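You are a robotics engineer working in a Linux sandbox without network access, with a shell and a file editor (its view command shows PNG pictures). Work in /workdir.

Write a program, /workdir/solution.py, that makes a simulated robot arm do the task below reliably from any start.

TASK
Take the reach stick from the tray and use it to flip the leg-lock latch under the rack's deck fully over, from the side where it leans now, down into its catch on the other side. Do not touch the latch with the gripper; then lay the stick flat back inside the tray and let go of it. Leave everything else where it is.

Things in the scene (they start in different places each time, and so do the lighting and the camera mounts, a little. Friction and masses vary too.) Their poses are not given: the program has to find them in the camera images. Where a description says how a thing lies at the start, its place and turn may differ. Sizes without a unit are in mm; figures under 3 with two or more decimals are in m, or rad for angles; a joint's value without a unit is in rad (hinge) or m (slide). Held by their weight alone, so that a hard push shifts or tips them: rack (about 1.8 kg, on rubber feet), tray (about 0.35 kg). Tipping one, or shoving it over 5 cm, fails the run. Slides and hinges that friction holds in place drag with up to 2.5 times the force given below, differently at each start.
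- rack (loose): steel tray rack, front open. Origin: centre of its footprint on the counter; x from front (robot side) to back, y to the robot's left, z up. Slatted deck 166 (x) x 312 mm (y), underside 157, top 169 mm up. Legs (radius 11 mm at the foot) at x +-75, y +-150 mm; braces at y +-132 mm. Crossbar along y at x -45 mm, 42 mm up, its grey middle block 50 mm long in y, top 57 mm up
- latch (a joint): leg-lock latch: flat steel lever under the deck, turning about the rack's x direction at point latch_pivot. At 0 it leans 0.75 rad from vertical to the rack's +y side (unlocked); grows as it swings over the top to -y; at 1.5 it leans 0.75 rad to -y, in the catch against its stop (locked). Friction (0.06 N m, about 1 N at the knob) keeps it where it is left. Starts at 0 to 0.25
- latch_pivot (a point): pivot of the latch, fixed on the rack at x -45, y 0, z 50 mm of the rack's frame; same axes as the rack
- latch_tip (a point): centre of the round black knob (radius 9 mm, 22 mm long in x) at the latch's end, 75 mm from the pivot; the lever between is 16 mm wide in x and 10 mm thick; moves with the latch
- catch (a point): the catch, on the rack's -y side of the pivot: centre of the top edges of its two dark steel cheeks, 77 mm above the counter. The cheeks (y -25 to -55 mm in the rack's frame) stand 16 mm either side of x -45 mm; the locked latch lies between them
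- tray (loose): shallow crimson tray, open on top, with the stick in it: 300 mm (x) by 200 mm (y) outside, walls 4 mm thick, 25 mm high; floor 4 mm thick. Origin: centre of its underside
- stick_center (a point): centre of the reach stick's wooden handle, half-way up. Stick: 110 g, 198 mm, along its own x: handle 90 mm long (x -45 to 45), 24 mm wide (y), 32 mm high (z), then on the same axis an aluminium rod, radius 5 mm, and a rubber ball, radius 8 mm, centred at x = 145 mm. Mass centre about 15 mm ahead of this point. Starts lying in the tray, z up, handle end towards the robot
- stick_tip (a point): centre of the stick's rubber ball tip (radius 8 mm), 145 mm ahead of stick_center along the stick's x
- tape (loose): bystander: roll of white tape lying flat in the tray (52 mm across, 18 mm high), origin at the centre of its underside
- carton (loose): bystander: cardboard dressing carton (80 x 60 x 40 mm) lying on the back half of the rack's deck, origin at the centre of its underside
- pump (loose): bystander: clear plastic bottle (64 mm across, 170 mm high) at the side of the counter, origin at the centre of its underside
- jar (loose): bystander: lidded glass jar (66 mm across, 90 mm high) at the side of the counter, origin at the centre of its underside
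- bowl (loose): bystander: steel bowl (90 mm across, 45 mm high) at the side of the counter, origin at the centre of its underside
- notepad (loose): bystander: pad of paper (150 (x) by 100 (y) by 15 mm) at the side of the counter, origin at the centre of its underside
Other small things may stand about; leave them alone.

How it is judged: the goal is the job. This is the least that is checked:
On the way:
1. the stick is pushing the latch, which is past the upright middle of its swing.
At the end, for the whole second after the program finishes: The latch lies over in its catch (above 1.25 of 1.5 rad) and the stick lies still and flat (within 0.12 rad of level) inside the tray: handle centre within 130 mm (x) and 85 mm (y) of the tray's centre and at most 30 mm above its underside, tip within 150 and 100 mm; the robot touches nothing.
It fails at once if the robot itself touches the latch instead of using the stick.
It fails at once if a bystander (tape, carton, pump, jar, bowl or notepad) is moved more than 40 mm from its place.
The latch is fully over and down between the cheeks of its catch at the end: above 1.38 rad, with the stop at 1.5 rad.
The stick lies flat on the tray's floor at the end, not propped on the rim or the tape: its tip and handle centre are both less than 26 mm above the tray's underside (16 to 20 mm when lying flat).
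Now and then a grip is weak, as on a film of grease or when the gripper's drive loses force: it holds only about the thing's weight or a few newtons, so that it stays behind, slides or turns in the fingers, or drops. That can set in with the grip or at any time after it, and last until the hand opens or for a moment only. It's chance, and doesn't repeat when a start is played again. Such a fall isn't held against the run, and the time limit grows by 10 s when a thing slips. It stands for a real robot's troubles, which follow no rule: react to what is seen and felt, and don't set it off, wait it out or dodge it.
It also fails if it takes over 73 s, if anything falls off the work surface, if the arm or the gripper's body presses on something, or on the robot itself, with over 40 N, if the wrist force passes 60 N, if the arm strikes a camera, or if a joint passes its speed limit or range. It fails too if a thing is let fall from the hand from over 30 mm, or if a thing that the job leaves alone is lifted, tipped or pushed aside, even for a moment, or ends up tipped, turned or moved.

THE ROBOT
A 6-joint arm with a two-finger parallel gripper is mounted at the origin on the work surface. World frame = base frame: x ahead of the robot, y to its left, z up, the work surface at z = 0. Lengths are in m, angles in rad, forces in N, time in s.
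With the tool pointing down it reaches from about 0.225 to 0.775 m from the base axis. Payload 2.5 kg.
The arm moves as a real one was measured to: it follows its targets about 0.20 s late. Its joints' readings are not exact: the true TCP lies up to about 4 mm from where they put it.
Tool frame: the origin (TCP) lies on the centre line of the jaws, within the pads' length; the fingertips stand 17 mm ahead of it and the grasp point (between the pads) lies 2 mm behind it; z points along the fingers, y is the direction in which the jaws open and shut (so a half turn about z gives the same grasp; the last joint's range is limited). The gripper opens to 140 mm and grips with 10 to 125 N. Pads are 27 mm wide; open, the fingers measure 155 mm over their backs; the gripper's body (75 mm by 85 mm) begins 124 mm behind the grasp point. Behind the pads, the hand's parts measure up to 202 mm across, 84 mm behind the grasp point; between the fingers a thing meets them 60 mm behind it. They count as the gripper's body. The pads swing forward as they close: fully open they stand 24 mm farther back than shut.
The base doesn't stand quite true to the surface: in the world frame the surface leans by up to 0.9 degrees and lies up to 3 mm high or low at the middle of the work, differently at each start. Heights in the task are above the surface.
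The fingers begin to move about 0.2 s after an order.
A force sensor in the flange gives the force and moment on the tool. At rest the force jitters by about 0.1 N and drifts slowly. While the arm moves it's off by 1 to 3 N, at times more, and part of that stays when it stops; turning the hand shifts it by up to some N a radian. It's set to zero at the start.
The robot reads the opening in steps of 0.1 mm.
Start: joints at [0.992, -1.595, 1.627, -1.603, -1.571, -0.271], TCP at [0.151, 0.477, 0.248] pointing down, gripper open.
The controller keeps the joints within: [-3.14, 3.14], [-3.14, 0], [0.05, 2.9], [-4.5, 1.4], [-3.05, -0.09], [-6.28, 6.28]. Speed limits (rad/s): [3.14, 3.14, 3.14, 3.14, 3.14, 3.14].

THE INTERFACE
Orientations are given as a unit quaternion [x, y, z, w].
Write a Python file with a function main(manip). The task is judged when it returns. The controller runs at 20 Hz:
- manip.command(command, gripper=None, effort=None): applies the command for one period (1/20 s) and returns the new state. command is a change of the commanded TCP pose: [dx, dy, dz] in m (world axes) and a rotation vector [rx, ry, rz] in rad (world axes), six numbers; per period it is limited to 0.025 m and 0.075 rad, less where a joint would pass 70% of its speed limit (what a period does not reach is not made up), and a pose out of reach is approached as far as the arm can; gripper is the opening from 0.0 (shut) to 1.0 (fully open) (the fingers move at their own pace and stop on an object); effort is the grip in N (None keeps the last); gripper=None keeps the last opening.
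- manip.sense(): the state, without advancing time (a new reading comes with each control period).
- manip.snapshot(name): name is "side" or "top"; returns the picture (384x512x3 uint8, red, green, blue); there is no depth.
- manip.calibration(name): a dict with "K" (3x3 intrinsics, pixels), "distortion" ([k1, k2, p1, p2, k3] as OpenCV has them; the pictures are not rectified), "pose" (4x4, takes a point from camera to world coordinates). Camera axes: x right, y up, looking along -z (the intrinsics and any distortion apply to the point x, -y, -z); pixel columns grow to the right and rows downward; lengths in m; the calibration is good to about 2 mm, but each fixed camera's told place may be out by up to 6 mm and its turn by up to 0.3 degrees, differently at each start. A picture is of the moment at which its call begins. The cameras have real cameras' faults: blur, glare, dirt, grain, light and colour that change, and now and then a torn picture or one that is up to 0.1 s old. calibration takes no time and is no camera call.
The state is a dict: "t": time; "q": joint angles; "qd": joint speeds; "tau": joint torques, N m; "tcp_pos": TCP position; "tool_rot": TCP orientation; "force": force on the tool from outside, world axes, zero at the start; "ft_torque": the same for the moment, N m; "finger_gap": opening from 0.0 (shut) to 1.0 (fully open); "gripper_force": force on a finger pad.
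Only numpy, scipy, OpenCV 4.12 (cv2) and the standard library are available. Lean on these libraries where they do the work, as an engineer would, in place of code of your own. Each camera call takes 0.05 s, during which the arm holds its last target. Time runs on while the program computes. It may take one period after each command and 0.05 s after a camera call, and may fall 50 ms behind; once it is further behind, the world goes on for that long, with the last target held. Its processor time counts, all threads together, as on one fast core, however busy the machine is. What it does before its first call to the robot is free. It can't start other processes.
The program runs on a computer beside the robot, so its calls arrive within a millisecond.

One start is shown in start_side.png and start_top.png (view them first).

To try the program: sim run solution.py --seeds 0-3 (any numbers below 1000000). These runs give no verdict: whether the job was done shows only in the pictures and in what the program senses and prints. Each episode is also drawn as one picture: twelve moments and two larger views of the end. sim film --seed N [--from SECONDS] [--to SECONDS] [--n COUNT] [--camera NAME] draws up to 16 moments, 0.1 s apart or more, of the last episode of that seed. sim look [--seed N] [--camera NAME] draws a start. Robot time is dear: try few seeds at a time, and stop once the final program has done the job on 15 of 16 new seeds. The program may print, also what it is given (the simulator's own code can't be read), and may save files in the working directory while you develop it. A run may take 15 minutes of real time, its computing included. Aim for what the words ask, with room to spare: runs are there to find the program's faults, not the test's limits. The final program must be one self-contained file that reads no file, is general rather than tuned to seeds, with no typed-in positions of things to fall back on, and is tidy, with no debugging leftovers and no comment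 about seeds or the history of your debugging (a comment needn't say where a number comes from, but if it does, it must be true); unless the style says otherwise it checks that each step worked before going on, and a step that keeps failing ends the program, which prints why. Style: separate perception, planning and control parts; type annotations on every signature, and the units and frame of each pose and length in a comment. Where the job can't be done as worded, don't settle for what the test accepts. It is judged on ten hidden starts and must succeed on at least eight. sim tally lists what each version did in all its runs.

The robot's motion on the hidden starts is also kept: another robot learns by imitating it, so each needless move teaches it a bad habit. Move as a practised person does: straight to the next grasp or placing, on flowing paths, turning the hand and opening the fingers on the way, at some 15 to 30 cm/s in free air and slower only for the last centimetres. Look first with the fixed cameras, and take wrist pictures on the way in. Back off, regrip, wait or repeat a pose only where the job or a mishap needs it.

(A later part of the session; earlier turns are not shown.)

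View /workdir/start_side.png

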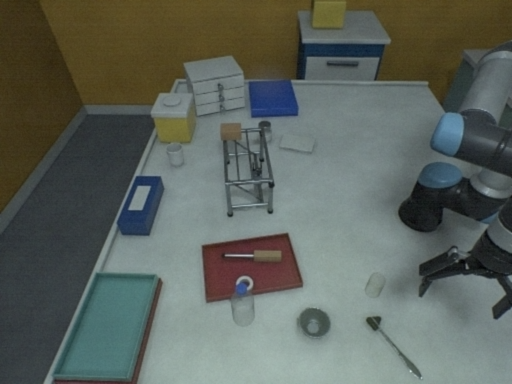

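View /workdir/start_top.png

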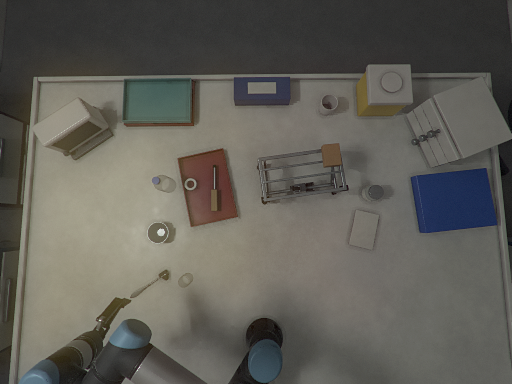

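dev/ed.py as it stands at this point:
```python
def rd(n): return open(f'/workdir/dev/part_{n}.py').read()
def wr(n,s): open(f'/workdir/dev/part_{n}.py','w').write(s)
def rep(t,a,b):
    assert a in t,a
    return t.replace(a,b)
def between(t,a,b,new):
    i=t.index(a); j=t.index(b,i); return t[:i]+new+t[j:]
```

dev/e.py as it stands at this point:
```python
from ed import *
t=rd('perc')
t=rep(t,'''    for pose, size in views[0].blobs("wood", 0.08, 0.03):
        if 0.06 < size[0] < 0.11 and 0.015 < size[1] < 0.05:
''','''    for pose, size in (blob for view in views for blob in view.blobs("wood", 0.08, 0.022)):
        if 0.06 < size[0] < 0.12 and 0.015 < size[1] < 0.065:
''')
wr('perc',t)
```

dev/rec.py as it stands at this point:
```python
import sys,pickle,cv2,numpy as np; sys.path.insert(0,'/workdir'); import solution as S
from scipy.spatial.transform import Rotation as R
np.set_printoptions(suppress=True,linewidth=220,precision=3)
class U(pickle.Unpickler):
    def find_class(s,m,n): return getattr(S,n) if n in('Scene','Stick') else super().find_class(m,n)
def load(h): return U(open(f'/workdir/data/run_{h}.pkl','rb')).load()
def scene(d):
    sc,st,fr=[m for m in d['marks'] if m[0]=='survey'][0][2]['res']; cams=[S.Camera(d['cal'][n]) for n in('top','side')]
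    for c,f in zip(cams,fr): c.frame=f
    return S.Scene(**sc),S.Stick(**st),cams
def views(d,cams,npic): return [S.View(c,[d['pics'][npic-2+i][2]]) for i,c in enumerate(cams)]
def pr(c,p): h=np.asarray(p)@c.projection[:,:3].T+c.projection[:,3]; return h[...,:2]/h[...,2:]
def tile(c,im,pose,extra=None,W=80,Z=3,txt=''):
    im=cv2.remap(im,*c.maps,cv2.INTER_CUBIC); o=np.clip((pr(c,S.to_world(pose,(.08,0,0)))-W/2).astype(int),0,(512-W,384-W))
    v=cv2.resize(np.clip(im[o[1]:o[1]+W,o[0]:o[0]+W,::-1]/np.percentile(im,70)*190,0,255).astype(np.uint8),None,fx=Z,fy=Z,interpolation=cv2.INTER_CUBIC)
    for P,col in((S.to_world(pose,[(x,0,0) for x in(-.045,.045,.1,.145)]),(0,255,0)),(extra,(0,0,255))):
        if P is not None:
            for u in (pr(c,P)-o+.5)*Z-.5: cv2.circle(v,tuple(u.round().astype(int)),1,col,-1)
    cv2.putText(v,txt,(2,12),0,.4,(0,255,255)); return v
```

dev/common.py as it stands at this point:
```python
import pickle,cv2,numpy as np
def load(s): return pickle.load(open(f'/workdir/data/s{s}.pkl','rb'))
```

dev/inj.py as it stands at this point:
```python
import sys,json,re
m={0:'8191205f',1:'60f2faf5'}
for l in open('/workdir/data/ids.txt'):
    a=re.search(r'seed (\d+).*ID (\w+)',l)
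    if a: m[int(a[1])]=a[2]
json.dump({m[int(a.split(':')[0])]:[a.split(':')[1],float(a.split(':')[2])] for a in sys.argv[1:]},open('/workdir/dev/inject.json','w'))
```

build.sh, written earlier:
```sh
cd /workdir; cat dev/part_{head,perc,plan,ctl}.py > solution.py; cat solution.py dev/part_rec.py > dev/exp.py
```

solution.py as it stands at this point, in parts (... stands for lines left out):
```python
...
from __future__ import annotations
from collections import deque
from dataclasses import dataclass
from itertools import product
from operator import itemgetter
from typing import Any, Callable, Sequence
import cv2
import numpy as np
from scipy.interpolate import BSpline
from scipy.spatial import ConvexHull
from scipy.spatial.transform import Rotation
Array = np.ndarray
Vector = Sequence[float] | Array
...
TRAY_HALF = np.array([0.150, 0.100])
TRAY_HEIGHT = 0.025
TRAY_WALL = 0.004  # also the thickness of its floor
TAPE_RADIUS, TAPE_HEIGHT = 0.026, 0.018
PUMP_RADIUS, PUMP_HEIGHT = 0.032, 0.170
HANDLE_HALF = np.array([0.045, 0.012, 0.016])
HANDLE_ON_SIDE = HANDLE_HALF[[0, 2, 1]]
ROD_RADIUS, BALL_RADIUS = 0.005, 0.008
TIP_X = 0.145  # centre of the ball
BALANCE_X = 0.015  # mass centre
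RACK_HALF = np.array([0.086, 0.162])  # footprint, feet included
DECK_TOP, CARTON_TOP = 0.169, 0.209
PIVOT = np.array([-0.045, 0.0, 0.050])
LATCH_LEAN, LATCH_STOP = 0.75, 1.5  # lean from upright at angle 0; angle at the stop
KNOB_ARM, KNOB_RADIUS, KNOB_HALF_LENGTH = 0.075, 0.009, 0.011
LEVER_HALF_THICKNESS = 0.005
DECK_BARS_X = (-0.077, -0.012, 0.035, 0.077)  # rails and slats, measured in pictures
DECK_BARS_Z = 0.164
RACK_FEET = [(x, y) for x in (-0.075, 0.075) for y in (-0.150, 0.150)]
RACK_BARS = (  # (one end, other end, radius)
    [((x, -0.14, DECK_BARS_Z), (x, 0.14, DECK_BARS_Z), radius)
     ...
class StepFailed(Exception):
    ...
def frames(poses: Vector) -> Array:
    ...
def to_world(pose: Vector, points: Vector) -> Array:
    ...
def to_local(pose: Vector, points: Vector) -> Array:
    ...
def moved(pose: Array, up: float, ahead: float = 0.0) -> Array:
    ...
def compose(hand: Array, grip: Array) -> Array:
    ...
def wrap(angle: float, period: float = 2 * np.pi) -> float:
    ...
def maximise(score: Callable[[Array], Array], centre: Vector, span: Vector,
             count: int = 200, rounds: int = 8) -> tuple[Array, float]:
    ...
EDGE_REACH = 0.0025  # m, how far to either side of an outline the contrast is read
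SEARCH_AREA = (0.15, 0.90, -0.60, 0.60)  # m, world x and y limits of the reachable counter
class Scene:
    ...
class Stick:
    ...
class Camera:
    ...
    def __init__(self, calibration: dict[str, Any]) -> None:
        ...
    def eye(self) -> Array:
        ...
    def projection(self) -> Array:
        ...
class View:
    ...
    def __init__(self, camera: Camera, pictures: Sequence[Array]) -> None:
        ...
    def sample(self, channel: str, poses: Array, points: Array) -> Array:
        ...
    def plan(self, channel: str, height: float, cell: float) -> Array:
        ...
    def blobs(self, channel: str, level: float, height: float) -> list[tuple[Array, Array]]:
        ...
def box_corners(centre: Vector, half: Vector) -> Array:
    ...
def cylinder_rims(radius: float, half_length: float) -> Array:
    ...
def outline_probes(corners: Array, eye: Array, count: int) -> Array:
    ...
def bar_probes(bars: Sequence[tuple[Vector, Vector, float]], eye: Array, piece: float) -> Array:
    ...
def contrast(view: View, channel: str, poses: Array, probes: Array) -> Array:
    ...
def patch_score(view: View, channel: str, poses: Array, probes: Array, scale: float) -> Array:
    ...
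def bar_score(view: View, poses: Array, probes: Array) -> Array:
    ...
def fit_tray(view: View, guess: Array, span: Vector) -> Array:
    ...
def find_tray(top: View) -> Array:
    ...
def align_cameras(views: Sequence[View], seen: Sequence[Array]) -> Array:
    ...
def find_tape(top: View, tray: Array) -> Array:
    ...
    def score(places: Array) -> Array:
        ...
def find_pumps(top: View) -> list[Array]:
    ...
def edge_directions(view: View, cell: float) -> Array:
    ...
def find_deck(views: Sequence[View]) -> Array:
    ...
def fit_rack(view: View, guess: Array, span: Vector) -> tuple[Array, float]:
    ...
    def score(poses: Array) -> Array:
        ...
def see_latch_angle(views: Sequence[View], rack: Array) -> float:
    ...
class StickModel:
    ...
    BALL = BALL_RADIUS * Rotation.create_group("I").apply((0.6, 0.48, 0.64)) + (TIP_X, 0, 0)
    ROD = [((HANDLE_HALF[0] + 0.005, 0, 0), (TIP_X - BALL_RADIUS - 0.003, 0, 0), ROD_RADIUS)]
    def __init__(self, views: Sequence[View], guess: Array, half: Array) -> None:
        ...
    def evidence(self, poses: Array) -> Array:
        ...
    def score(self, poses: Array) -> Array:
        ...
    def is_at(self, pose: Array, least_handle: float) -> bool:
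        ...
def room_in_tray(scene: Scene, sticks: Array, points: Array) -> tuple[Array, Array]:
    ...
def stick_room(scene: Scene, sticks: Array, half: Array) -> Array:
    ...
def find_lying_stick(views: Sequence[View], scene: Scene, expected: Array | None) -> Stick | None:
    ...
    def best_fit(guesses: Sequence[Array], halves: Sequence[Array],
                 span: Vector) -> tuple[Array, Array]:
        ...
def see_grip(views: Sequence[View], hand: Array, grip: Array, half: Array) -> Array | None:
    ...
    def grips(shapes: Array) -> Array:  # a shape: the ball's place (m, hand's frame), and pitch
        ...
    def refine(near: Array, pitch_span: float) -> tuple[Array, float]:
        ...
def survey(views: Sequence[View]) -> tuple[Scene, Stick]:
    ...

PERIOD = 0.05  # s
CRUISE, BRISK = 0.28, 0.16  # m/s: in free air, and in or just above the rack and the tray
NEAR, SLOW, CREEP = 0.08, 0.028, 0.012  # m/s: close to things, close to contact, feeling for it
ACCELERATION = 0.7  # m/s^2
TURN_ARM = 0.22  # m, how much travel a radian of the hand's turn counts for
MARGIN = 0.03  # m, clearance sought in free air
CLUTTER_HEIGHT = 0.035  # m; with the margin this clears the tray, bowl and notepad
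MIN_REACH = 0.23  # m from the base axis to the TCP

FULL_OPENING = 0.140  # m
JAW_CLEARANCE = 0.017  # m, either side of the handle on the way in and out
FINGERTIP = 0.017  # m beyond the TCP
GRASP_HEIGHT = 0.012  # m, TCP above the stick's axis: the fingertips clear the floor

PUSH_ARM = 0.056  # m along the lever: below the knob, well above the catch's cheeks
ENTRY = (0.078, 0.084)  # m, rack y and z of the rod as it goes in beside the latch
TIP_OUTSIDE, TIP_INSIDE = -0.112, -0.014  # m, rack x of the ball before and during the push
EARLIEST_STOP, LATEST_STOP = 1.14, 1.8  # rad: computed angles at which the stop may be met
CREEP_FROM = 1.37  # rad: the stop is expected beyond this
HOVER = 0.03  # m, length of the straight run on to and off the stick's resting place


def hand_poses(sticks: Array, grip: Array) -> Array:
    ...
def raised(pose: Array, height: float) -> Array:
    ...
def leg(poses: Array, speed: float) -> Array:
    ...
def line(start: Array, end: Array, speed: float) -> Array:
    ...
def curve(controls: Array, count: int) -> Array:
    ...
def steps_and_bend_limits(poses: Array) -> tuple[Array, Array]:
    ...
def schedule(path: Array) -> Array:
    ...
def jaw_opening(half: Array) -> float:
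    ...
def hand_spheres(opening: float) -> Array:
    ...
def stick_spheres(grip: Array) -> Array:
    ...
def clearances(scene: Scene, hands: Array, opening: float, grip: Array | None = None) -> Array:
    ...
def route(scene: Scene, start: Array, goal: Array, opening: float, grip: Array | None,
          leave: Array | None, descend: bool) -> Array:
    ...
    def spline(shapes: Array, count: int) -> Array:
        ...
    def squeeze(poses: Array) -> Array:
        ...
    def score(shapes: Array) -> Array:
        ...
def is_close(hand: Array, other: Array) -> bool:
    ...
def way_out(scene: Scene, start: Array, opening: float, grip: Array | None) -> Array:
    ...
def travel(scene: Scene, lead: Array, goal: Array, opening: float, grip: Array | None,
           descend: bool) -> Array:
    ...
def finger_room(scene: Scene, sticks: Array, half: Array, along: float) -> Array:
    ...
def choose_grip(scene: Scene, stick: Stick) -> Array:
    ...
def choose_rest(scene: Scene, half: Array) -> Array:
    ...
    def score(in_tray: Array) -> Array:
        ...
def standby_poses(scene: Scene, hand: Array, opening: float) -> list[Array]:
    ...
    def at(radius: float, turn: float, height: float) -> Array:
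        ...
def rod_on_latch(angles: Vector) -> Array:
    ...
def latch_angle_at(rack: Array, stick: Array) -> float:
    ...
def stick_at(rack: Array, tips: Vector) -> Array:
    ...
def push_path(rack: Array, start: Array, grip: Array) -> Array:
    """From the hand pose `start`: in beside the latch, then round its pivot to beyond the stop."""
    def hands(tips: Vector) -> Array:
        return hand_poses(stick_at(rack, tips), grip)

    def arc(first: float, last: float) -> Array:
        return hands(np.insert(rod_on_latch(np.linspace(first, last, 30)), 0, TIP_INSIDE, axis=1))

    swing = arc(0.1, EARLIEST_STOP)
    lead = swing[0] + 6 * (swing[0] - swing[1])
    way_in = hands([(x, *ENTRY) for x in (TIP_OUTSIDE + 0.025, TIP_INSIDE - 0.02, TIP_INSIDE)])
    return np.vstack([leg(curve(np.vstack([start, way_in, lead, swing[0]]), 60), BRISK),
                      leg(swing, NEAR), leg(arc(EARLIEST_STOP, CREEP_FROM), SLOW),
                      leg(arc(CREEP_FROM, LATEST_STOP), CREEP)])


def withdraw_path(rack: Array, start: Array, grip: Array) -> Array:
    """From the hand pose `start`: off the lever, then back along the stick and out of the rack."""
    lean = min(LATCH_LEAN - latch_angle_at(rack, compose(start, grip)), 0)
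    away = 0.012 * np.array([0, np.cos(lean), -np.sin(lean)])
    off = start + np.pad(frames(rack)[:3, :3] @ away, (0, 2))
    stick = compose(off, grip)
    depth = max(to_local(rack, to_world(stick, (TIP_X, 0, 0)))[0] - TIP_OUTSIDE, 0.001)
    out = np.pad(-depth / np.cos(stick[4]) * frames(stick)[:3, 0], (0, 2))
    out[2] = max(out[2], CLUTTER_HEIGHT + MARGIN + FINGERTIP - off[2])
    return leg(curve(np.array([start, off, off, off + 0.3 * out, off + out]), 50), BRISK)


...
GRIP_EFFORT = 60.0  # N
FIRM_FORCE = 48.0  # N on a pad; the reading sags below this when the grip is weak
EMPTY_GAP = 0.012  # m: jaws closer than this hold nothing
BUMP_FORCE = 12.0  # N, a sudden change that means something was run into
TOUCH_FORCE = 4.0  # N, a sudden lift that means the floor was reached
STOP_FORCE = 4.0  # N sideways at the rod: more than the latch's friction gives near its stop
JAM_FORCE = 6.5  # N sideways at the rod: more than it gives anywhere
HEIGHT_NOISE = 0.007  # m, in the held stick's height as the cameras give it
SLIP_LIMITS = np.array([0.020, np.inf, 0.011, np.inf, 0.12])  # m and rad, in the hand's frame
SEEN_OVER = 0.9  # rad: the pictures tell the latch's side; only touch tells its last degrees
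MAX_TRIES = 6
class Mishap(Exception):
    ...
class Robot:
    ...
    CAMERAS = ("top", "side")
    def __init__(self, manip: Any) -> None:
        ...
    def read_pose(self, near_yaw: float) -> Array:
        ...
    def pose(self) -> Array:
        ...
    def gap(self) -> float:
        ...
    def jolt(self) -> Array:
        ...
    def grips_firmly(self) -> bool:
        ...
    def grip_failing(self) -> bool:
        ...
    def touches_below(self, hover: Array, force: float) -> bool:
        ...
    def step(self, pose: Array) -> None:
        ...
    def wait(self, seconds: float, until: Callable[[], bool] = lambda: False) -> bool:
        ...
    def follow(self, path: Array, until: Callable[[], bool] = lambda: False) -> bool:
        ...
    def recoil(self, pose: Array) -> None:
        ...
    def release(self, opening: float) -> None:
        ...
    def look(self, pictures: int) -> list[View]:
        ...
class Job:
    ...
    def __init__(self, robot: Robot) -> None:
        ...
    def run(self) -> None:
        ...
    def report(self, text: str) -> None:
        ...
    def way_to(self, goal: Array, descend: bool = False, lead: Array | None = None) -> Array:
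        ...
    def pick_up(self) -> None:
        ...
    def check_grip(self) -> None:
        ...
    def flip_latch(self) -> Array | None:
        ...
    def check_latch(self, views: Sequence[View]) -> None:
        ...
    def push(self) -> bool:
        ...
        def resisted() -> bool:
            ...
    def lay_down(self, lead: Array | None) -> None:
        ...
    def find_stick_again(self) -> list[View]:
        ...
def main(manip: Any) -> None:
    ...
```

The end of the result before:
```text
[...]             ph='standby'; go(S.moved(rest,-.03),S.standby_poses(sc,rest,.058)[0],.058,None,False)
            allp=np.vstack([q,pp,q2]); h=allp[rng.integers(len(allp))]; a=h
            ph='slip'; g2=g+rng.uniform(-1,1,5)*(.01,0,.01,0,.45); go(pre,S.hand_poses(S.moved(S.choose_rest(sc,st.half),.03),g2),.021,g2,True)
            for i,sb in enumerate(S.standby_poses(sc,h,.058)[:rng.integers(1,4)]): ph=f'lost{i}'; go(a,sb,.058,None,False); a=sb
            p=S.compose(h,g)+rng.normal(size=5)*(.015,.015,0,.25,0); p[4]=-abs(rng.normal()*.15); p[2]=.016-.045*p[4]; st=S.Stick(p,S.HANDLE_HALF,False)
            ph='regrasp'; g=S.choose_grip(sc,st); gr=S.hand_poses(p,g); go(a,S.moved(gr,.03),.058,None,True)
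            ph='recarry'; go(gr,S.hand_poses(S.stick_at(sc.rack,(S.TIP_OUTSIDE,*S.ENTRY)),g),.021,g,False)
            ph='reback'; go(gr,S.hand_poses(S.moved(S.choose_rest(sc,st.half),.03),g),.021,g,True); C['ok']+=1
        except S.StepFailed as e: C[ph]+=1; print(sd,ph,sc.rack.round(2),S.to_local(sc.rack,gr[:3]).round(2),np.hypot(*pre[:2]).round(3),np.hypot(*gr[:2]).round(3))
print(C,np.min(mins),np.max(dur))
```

```bash
cd /workdir/dev; cp ../solution.py old_solution.py; cat > e.py <<'E'
from ed import *
t=rd('plan')
t=rep(t,'CLUTTER_HEIGHT = 0.035  # m; with the margin this clears the tray, bowl and notepad','CLUTTER_HEIGHT = 0.075  # m; with the margin this clears the jar and all that is lower')
t=rep(t,'ENTRY = (0.078, 0.084)  # m, rack y and z of the rod as it goes in beside the latch\n',
'''ENTRY = (0.084, 0.125)  # m, rack y and z of the rod going in: the handle is above the clutter
BESIDE_LEVER = (0.084, 0.080)  # m, the same once it is in: below the knob
''')
t=rep(t,'''    way_in = hands([(x, *ENTRY) for x in (TIP_OUTSIDE + 0.025, TIP_INSIDE - 0.02, TIP_INSIDE)])
''','''    way_in = hands([(TIP_OUTSIDE + 0.025, *ENTRY), (TIP_INSIDE - 0.02, *ENTRY),
                    (TIP_INSIDE, *BESIDE_LEVER)])
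''')
t=rep(t,'''    depth = max(to_local(rack, to_world(stick, (TIP_X, 0, 0)))[0] - TIP_OUTSIDE, 0.001)
''','''    ball = to_local(rack, to_world(stick, (TIP_X, 0, 0)))
    depth = max(ball[0] - TIP_OUTSIDE, 0.001)
''')
t=rep(t,'out[2] = max(out[2], CLUTTER_HEIGHT + MARGIN + FINGERTIP - off[2])','out[2] = max(out[2], ENTRY[1] - max(ball[2], stick[2]))')
t=rep(t,'off the lever, then back along the stick and out of the rack.','off the lever, then back and up, out of the rack.')
wr('plan',t)
E
python3 e.py; bash build.sh; cat > c3.py <<'E'
from rec import *
import old_solution as O
for M in(O,S):
    rack=np.zeros(5); g=np.array([-.015,0,-.012,0,0]); pre=M.hand_poses(M.stick_at(rack,(M.TIP_OUTSIDE,*M.ENTRY)),g); q=M.schedule(M.push_path(rack,pre,g)); print(len(q)/20)
    for h in q[:34:2]:
        st=M.compose(h,g); b=M.to_world(st,(.145,0,0)); pts=[(b,.008)]+[(b-(x,0,0),.005) for x in np.arange(0,.1,.003)]
        kn=min(np.hypot(max(abs(p[0]+.045)-.011,0),max(np.hypot(p[1]-.075*np.sin(l),p[2]-.05-.075*np.cos(l))-.009,0))-r for p,r in pts for l in(.75,.62,.5))
        bars=min(np.linalg.norm(np.linspace(a,e,60)-p,axis=1).min()-r-rr for p,r in pts[::3] for a,e,rr in M.RACK_BARS)
        print((b*1000).round(0),'knob',round(kn*1000),'bars',round(bars*1000),'heel x',round((b[0]-.19)*1000),'bottom',round((b[2]-.016)*1000))
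E
python3 c3.py; for i in 0 1 2 3; do OPENBLAS_NUM_THREADS=1 python3 fuzz.py $i & done; wait
```

```text
4.35
[-110.   78.   84.] knob 52 bars 64 heel x -300 bottom 68
[-104.   78.   84.] knob 46 bars 59 heel x -294 bottom 68
[-91.  78.  84.] knob 35 bars 48 heel x -281 bottom 68
[-75.  78.  84.] knob 23 bars 37 heel x -265 bottom 68
[-59.  78.  84.] knob 17 bars 30 heel x -249 bottom 68
[-43.  78.  84.] knob 17 bars 28 heel x -233 bottom 68
[-28.  77.  84.] knob 17 bars 31 heel x -218 bottom 68
[-19.  74.  83.] knob 17 bars 30 heel x -209 bottom 67
[-15.  64.  82.] knob 12 bars 29 heel x -205 bottom 66
[-14.  49.  84.] knob 7 bars 31 heel x -204 bottom 68
[-14.  41.  90.] knob 4 bars 37 heel x -204 bottom 74
[-14.  35.  95.] knob 4 bars 42 heel x -204 bottom 79
[-14.  28.  99.] knob 4 bars 47 heel x -204 bottom 83
[-14.  21. 103.] knob 6 bars 49 heel x -204 bottom 87
[-14.  13. 105.] knob 11 bars 47 heel x -204 bottom 89
[-14.   5. 107.] knob 18 bars 45 heel x -204 bottom 91
[-14.  -2. 107.] knob 25 bars 45 heel x -204 bottom 91
4.45
[-110.   84.  125.] knob 54 bars 37 heel x -300 bottom 109
[-104.   84.  125.] knob 49 bars 34 heel x -294 bottom 109
[-91.  84. 125.] knob 37 bars 27 heel x -281 bottom 109
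[-75.  84. 124.] knob 27 bars 26 heel x -265 bottom 108
[-59.  84. 122.] knob 20 bars 31 heel x -249 bottom 106
[-44.  84. 117.] knob 18 bars 36 heel x -234 bottom 101
[-31.  84. 108.] knob 16 bars 45 heel x -221 bottom 92
[-22.  81.  96.] knob 17 bars 42 heel x -212 bottom 80
[-17.  75.  87.] knob 16 bars 34 heel x -207 bottom 71
[-15.  63.  82.] knob 12 bars 29 heel x -205 bottom 66
[-14.  50.  84.] knob 7 bars 31 heel x -204 bottom 68
[-14.  41.  90.] knob 4 bars 37 heel x -204 bottom 74
[-14.  35.  95.] knob 4 bars 42 heel x -204 bottom 79
[-14.  28.  99.] knob 4 bars 47 heel x -204 bottom 83
[-14.  21. 103.] knob 6 bars 49 heel x -204 bottom 87
[-14.  13. 105.] knob 11 bars 47 heel x -204 bottom 89
[-14.   5. 107.] knob 18 bars 45 heel x -204 bottom 91
Counter({'ok': 150}) 0.015999999999999882 4.4
Counter({'ok': 150}) 0.01599999999999991 4.5
7 -0.0013357198210934285 [ 0.679  0.167  0.    -0.638  0.   ] [array([0.597, 0.426])] [ 0.535  0.378  0.137 -0.638  0.   ] [[ 0.106 -0.075  0.418]
 [-0.001  0.03   0.425]]
7 -0.0011375950644754787 [ 0.686  0.165  0.    -0.611  0.   ] [array([0.597, 0.426])] [ 0.536  0.373  0.137 -0.611  0.   ] [[ 0.097 -0.075  0.418]
 [-0.001  0.03   0.423]]
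Counter({'ok': 150}) -0.0013357198210934285 4.45
19 slip [ 0.53  0.19  0.   -0.58  0.  ] [ 0.27 -0.22  0.03] 0.548 0.656
Counter({'ok': 149, 'slip': 1}) 0.01599999999999991 5.1
```

```bash
cd /workdir/dev; cat > c4.py <<'E'
from rec import *
import common,glob
L=[]
for f in glob.glob('/workdir/data/run_*.pkl'):
    try: L.append(scene(load(f[-12:-4]))[0])
    except Exception: pass
for sd in range(24):
    d=common.load(sd); L.append(S.survey([S.View(S.Camera(d['cal'][n]),d[n]) for n in('top','side')])[0])
out=set()
for sc in L:
    for p in sc.pumps:
        if sc.rack[1]>0: out.add((*(S.to_local(sc.rack,(*p,0))[:2]*100).round().tolist(),*np.round(p,2).tolist(),*sc.rack[[0,1,3]].round(2).tolist()))
for o in sorted(out): print(o)
E
OPENBLAS_NUM_THREADS=1 python3 c4.py; cd ..; time sim look --seed 300 --camera top
```

```text
(-21.0, 27.0, 0.55, 0.5, 0.66, 0.18, -0.34)
(-17.0, 20.0, 0.6, 0.43, 0.65, 0.17, -0.49)
(-12.0, 26.0, 0.6, 0.5, 0.57, 0.21, -0.53)
(-12.0, 26.0, 0.6, 0.5, 0.57, 0.21, -0.52)
(-11.0, 25.0, 0.61, 0.42, 0.6, 0.15, -0.44)
(-11.0, 26.0, 0.61, 0.42, 0.59, 0.15, -0.44)
(-10.0, 33.0, 0.64, 0.46, 0.7, 0.12, -0.12)
(-9.0, 32.0, 0.59, 0.48, 0.63, 0.15, -0.15)
(-5.0, 31.0, 0.59, 0.46, 0.67, 0.16, 0.13)
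(-4.0, 23.0, 0.65, 0.48, 0.63, 0.24, -0.28)
(-4.0, 25.0, 0.59, 0.5, 0.67, 0.26, 0.16)
(-4.0, 25.0, 0.61, 0.43, 0.58, 0.18, -0.27)
(-2.0, 22.0, 0.56, 0.45, 0.64, 0.24, 0.27)
(-1.0, 25.0, 0.59, 0.47, 0.61, 0.22, 0.02)
(-0.0, 29.0, 0.63, 0.41, 0.71, 0.13, 0.26)
(1.0, 22.0, 0.54, 0.49, 0.6, 0.27, 0.31)
(1.0, 23.0, 0.56, 0.46, 0.59, 0.23, 0.2)
(2.0, 22.0, 0.54, 0.49, 0.6, 0.27, 0.3)
(11.0, 41.0, 0.61, 0.49, 0.63, 0.06, 0.3)
(14.0, 20.0, 0.61, 0.47, 0.61, 0.22, 0.59)
(17.0, 14.0, 0.73, 0.47, 0.61, 0.28, 0.35)
(24.0, -1.0, 0.88, 0.29, 0.64, 0.24, 0.27)
picture: /workdir/pics/look_5.png

real	0m7.507s
user	0m0.081s
sys	0m0.012s
```

```bash
cd /workdir; sim run solution.py --seeds 209 2>&1 | tail; (cd dev; python3 inj.py 9:drop:1.6 12:sag:3.6); sim run dev/exp.py --seeds 9,12 2>&1 | tail -40; (cd dev; python3 inj.py); sim tally | tail -2
```

```text
seed 209: ran (19.64 s, 0.39 s of it while the program computed)
  peaks (forces smoothed over 0.04 s; joint_speed as a share of its limit): {'wrist_N': 13.59, 'joint_speed': 0.26}
  printed:
     11.8 s  the latch's stop was felt at 1.51 rad
     18.3 s  the latch's knob is seen at 1.50 rad
     18.3 s  done: the latch is in its catch and the stick lies in the tray
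seed 209 drawn, picture: /workdir/pics/film_86_209.png
1 run
seed 9: ran (24.77 s, 0.57 s of it while the program computed)
  peaks (forces smoothed over 0.04 s; joint_speed as a share of its limit): {'wrist_N': 14.24, 'joint_speed': 0.34}
  printed:
    inject ['drop', 1.6]
      6.9 s  the grip went weak; setting the stick down for a fresh one
      7.2 s  the stick slipped out of the fingers
      8.9 s  taking the stick again
       grip [-20.   7. -10.   0.   0.]
     17.1 s  the latch's stop was felt at 1.48 rad
     23.4 s  the latch's knob is seen at 1.50 rad
     23.4 s  done: the latch is in its catch and the stick lies in the tray
    ID d681d9c6
seed 12: ran (29.66 s, 0.51 s of it while the program computed)
  peaks (forces smoothed over 0.04 s; joint_speed as a share of its limit): {'wrist_N': 16.09, 'joint_speed': 0.21}
  printed:
    inject ['sag', 3.6]
       grip [-22.   1.  -7.   0.   0.]
       grip [-21.   1.  -8.   0.   0.]
       grip [-22.   1.  -7.   0.   0.]
     10.4 s  the push ended at -0.02 rad without meeting the latch's stop
       grip [-15.   1.  -7.   0.   0.]
     22.2 s  the latch's stop was felt at 1.58 rad
     28.3 s  the latch's knob is seen at 1.30 rad
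     28.3 s  done: the latch is in its catch and the stick lies in the tray
    ID 6e7156c7
seed 9 drawn, picture: /workdir/pics/film_88_9.png
seed 12 drawn, picture: /workdir/pics/film_88_12.png
2 run
version 13, solution.py as it stands: 1 runs, on seeds 209; peak wrist force 14 N, highest fall 0 mm, largest shift of a thing to be left alone 0 mm
version 14, dev/exp.py: 2 runs, on seeds 9,12; peak wrist force 16 N, highest fall 75 mm, largest shift of a thing to be left alone 0 mm
```

```bash
cd /workdir; awk 'length>100' solution.py; md5sum solution.py; for r in 216-219 220-223; do sim run solution.py --seeds $r 2>&1 | grep -v drawn; sim tally | grep 'as it stands'; done
```

```text
a9ea641a3cc1c4594fd0b791088412c6  solution.py
seed 216: ran (18.19 s, 0.39 s of it while the program computed)
  peaks (forces smoothed over 0.04 s; joint_speed as a share of its limit): {'wrist_N': 10.59, 'joint_speed': 0.21}
  printed:
     10.1 s  the latch's stop was felt at 1.48 rad
     16.8 s  the latch's knob is seen at 1.50 rad
     16.8 s  done: the latch is in its catch and the stick lies in the tray
seed 217: ran (16.67 s, 0.47 s of it while the program computed)
  peaks (forces smoothed over 0.04 s; joint_speed as a share of its limit): {'wrist_N': 12.15, 'joint_speed': 0.21}
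  printed:
      9.4 s  the latch's stop was felt at 1.42 rad
     15.3 s  the latch's knob is seen at 1.45 rad
     15.3 s  done: the latch is in its catch and the stick lies in the tray
seed 218: ran (18.52 s, 0.37 s of it while the program computed)
  peaks (forces smoothed over 0.04 s; joint_speed as a share of its limit): {'wrist_N': 16.55, 'joint_speed': 0.25}
  printed:
     11.1 s  the latch's stop was felt at 1.52 rad
     17.2 s  the latch's knob is seen at 1.50 rad
     17.2 s  done: the latch is in its catch and the stick lies in the tray
seed 219: ran (20.14 s, 0.49 s of it while the program computed)
  peaks (forces smoothed over 0.04 s; joint_speed as a share of its limit): {'wrist_N': 15.84, 'joint_speed': 0.24}
  printed:
     11.8 s  the latch's stop was felt at 1.50 rad
     18.8 s  the latch's knob is seen at 1.50 rad
     18.8 s  done: the latch is in its catch and the stick lies in the tray
4 run
version 13, solution.py as it stands: 5 runs, on seeds 209,216-219; peak wrist force 17 N, highest fall 0 mm, largest shift of a thing to be left alone 0 mm
seed 220: ran (27.7 s, 0.5 s of it while the program computed)
  peaks (forces smoothed over 0.04 s; joint_speed as a share of its limit): {'wrist_N': 13.29, 'joint_speed': 0.3}
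  printed:
      5.2 s  the grip went weak; setting the stick down for a fresh one
      5.2 s  the stick slipped out of the fingers
      6.9 s  taking the stick again
      9.5 s  the grip went weak; setting the stick down for a fresh one
      9.6 s  the stick slipped out of the fingers
     11.2 s  taking the stick again
     19.8 s  the latch's stop was felt at 1.51 rad
     26.3 s  the latch's knob is seen at 1.35 rad
     26.3 s  done: the latch is in its catch and the stick lies in the tray
seed 221: ran (28.5 s, 0.7 s of it while the program computed)
  peaks (forces smoothed over 0.04 s; joint_speed as a share of its limit): {'wrist_N': 20.71, 'joint_speed': 0.22}
  printed:
     10.8 s  the push ended at 1.14 rad without meeting the latch's stop
     21.2 s  the latch's stop was felt at 1.47 rad
     27.1 s  the latch's knob is seen at 1.45 rad
     27.1 s  done: the latch is in its catch and the stick lies in the tray
seed 222: ran (18.47 s, 0.32 s of it while the program computed)
  peaks (forces smoothed over 0.04 s; joint_speed as a share of its limit): {'wrist_N': 14.26, 'joint_speed': 0.24}
  printed:
     11.1 s  the latch's stop was felt at 1.50 rad
     17.1 s  the latch's knob is seen at 1.45 rad
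     17.1 s  done: the latch is in its catch and the stick lies in the tray
seed 223: ran (20.55 s, 0.3 s of it while the program computed)
  peaks (forces smoothed over 0.04 s; joint_speed as a share of its limit): {'wrist_N': 12.85, 'joint_speed': 0.3}
  printed:
     12.5 s  the latch's stop was felt at 1.53 rad
     19.2 s  the latch's knob is seen at 1.50 rad
     19.2 s  done: the latch is in its catch and the stick lies in the tray
4 run
version 13, solution.py as it stands: 9 runs, on seeds 209,216-223; peak wrist force 21 N, highest fall 0 mm, largest shift of a thing to be left alone 0 mm
```

```bash
cd /workdir; md5sum solution.py; ls pics | grep _221; sim tally | grep 'as it stands'; sim film --seed 221 --from 8.0 --to 11.0 --n 4 --camera side
```

```bash
cd /workdir; for r in 224-227 228-231; do sim run solution.py --seeds $r 2>&1 | grep -v drawn; sim tally | grep 'as it stands'; done
```

```text
a9ea641a3cc1c4594fd0b791088412c6  solution.py
film_96_221.png
version 13, solution.py as it stands: 9 runs, on seeds 209,216-223; peak wrist force 21 N, highest fall 0 mm, largest shift of a thing to be left alone 0 mm
picture: /workdir/pics/part_23_221.png
```

```text
seed 224: ran (18.65 s, 0.55 s of it while the program computed)
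  peaks (forces smoothed over 0.04 s; joint_speed as a share of its limit): {'wrist_N': 11.88, 'joint_speed': 0.24}
  printed:
     11.3 s  the latch's stop was felt at 1.51 rad
     17.3 s  the latch's knob is seen at 1.50 rad
     17.3 s  done: the latch is in its catch and the stick lies in the tray
seed 225: ran (17.57 s, 0.53 s of it while the program computed)
  peaks (forces smoothed over 0.04 s; joint_speed as a share of its limit): {'wrist_N': 13.03, 'joint_speed': 0.24}
  printed:
      9.9 s  the latch's stop was felt at 1.41 rad
     16.2 s  the latch's knob is seen at 1.45 rad
     16.2 s  done: the latch is in its catch and the stick lies in the tray
seed 226: ran (19.48 s, 0.53 s of it while the program computed)
  peaks (forces smoothed over 0.04 s; joint_speed as a share of its limit): {'wrist_N': 14.85, 'joint_speed': 0.43}
  printed:
     10.9 s  the latch's stop was felt at 1.47 rad
     18.1 s  the latch's knob is seen at 1.35 rad
     18.1 s  done: the latch is in its catch and the stick lies in the tray
seed 227: ran (20.07 s, 0.52 s of it while the program computed)
  peaks (forces smoothed over 0.04 s; joint_speed as a share of its limit): {'wrist_N': 14.31, 'joint_speed': 0.26}
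  printed:
     11.7 s  the latch's stop was felt at 1.48 rad
     18.7 s  the latch's knob is seen at 1.50 rad
     18.7 s  done: the latch is in its catch and the stick lies in the tray
4 run
version 13, solution.py as it stands: 13 runs, on seeds 209,216-227; peak wrist force 21 N, highest fall 0 mm, largest shift of a thing to be left alone 0 mm
seed 228: ran (21.32 s, 0.57 s of it while the program computed)
  peaks (forces smoothed over 0.04 s; joint_speed as a share of its limit): {'wrist_N': 17.33, 'joint_speed': 0.27}
  printed:
      4.8 s  the grip went weak; setting the stick down for a fresh one
     13.6 s  the latch's stop was felt at 1.56 rad
     19.9 s  the latch's knob is seen at 1.30 rad
     19.9 s  done: the latch is in its catch and the stick lies in the tray
seed 229: ran (19.5 s, 0.55 s of it while the program computed)
  peaks (forces smoothed over 0.04 s; joint_speed as a share of its limit): {'wrist_N': 15.03, 'joint_speed': 0.26}
  printed:
     11.7 s  the latch's stop was felt at 1.49 rad
     18.1 s  the latch's knob is seen at 1.50 rad
     18.1 s  done: the latch is in its catch and the stick lies in the tray
seed 230: ran (19.33 s, 0.53 s of it while the program computed)
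  peaks (forces smoothed over 0.04 s; joint_speed as a share of its limit): {'wrist_N': 12.45, 'joint_speed': 0.25}
  printed:
     11.9 s  the latch's stop was felt at 1.56 rad
     17.9 s  the latch's knob is seen at 1.50 rad
     17.9 s  done: the latch is in its catch and the stick lies in the tray
seed 231: ran (18.77 s, 0.62 s of it while the program computed)
  peaks (forces smoothed over 0.04 s; joint_speed as a share of its limit): {'wrist_N': 14.52, 'joint_speed': 0.21}
  printed:
     11.7 s  the latch's stop was felt at 1.56 rad
     17.4 s  the latch's knob is seen at 1.45 rad
     17.4 s  done: the latch is in its catch and the stick lies in the tray
4 run
version 13, solution.py as it stands: 17 runs, on seeds 209,216-231; peak wrist force 21 N, highest fall 0 mm, largest shift of a thing to be left alone 0 mm
```

```bash
cd /workdir; for s in $(seq 216 231); do sim film --seed $s --from 0 --to 80 --n 2 --camera top | awk '{print $2}'; done > /tmp/parts.txt; python3 - <<'E'
import cv2,numpy as np
T=[]
for f in open('/tmp/parts.txt').read().split():
    e=cv2.imread(f)[:,600:][140:340,150:470]; e=np.clip(e*(175/np.median(e)),0,255).astype(np.uint8); cv2.putText(e,f[-7:-4],(2,14),0,.5,(0,0,255),2); T.append(cv2.resize(e,None,fx=1.3,fy=1.3,interpolation=cv2.INTER_CUBIC))
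cv2.imwrite('/tmp/end.png',np.vstack([np.hstack(T[i:i+4]) for i in range(0,16,4)]))
E
md5sum solution.py; grep -nE '^(import|from) ' solution.py; grep -n 'CLUTTER_HEIGHT\|FINGERTIP\|BESIDE_LEVER' solution.py
```

View /tmp/end.png

View /workdir/pics/part_23_221.png

```text
a9ea641a3cc1c4594fd0b791088412c6  solution.py
9:from __future__ import annotations
11:from collections import deque
12:from dataclasses import dataclass
13:from itertools import product
14:from operator import itemgetter
15:from typing import Any, Callable, Sequence
17:import cv2
18:import numpy as np
19:from scipy.interpolate import BSpline
20:from scipy.spatial import ConvexHull
21:from scipy.spatial.transform import Rotation
545:CLUTTER_HEIGHT = 0.075  # m; with the margin this clears the jar and all that is lower
550:FINGERTIP = 0.017  # m beyond the TCP
555:BESIDE_LEVER = (0.084, 0.080)  # m, the same once it is in: below the knob
659:                     np.min(z - spheres[:, 3], axis=-1) - CLUTTER_HEIGHT,
759:        height = max(height, TRAY_HEIGHT + 0.002 + FINGERTIP - stick.pose[2])
785:    least, high = MIN_REACH + 2 * MARGIN, CARTON_TOP + MARGIN + FINGERTIP
829:                    (TIP_INSIDE, *BESIDE_LEVER)])
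```

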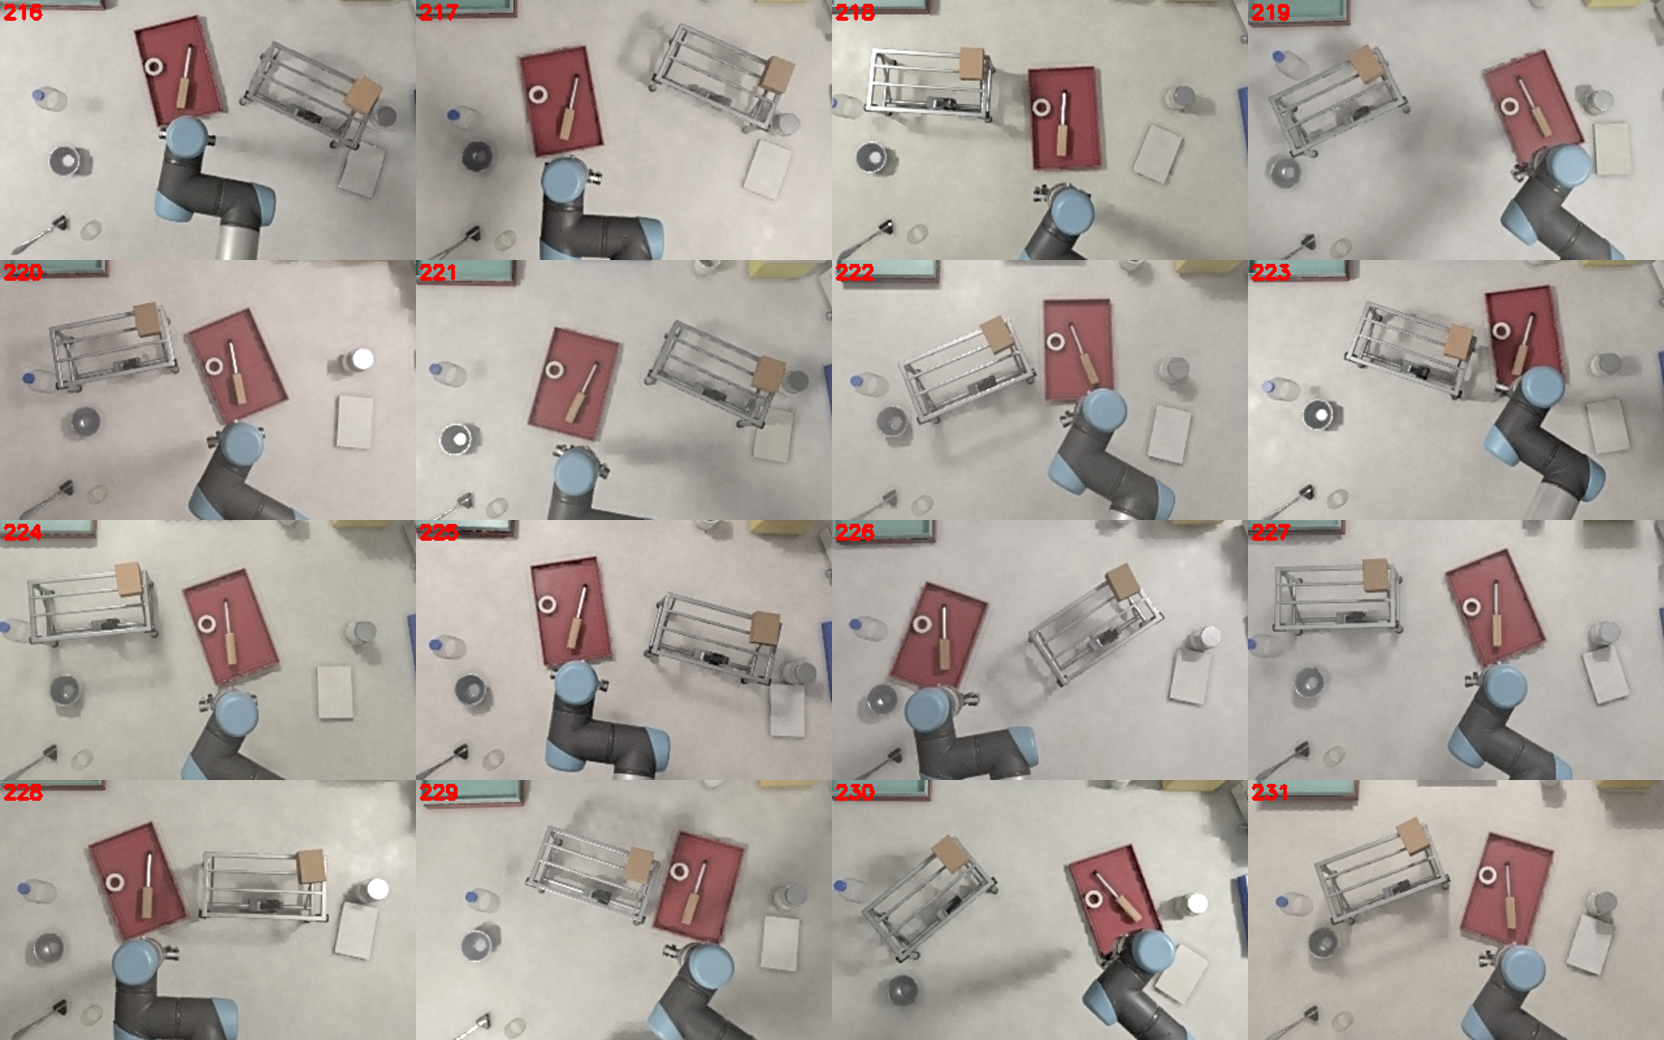

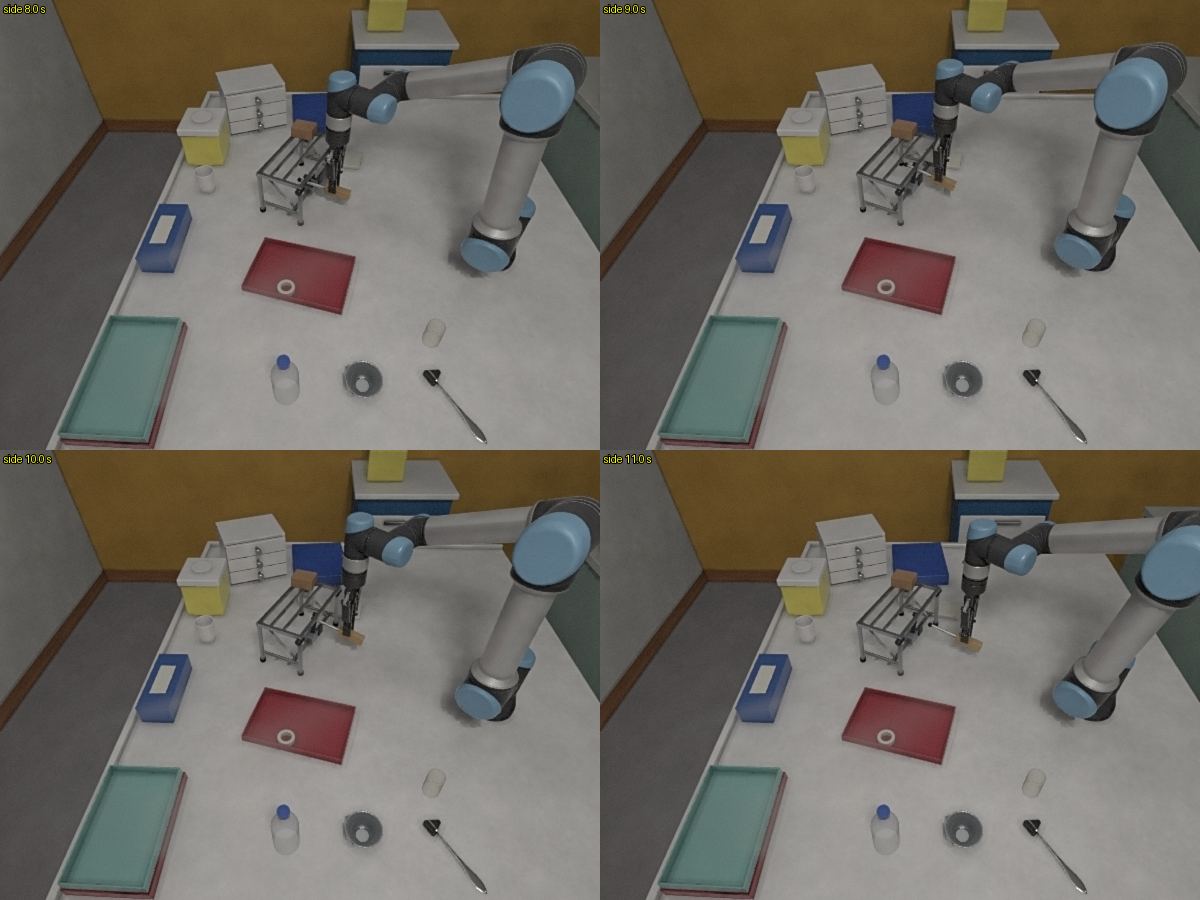

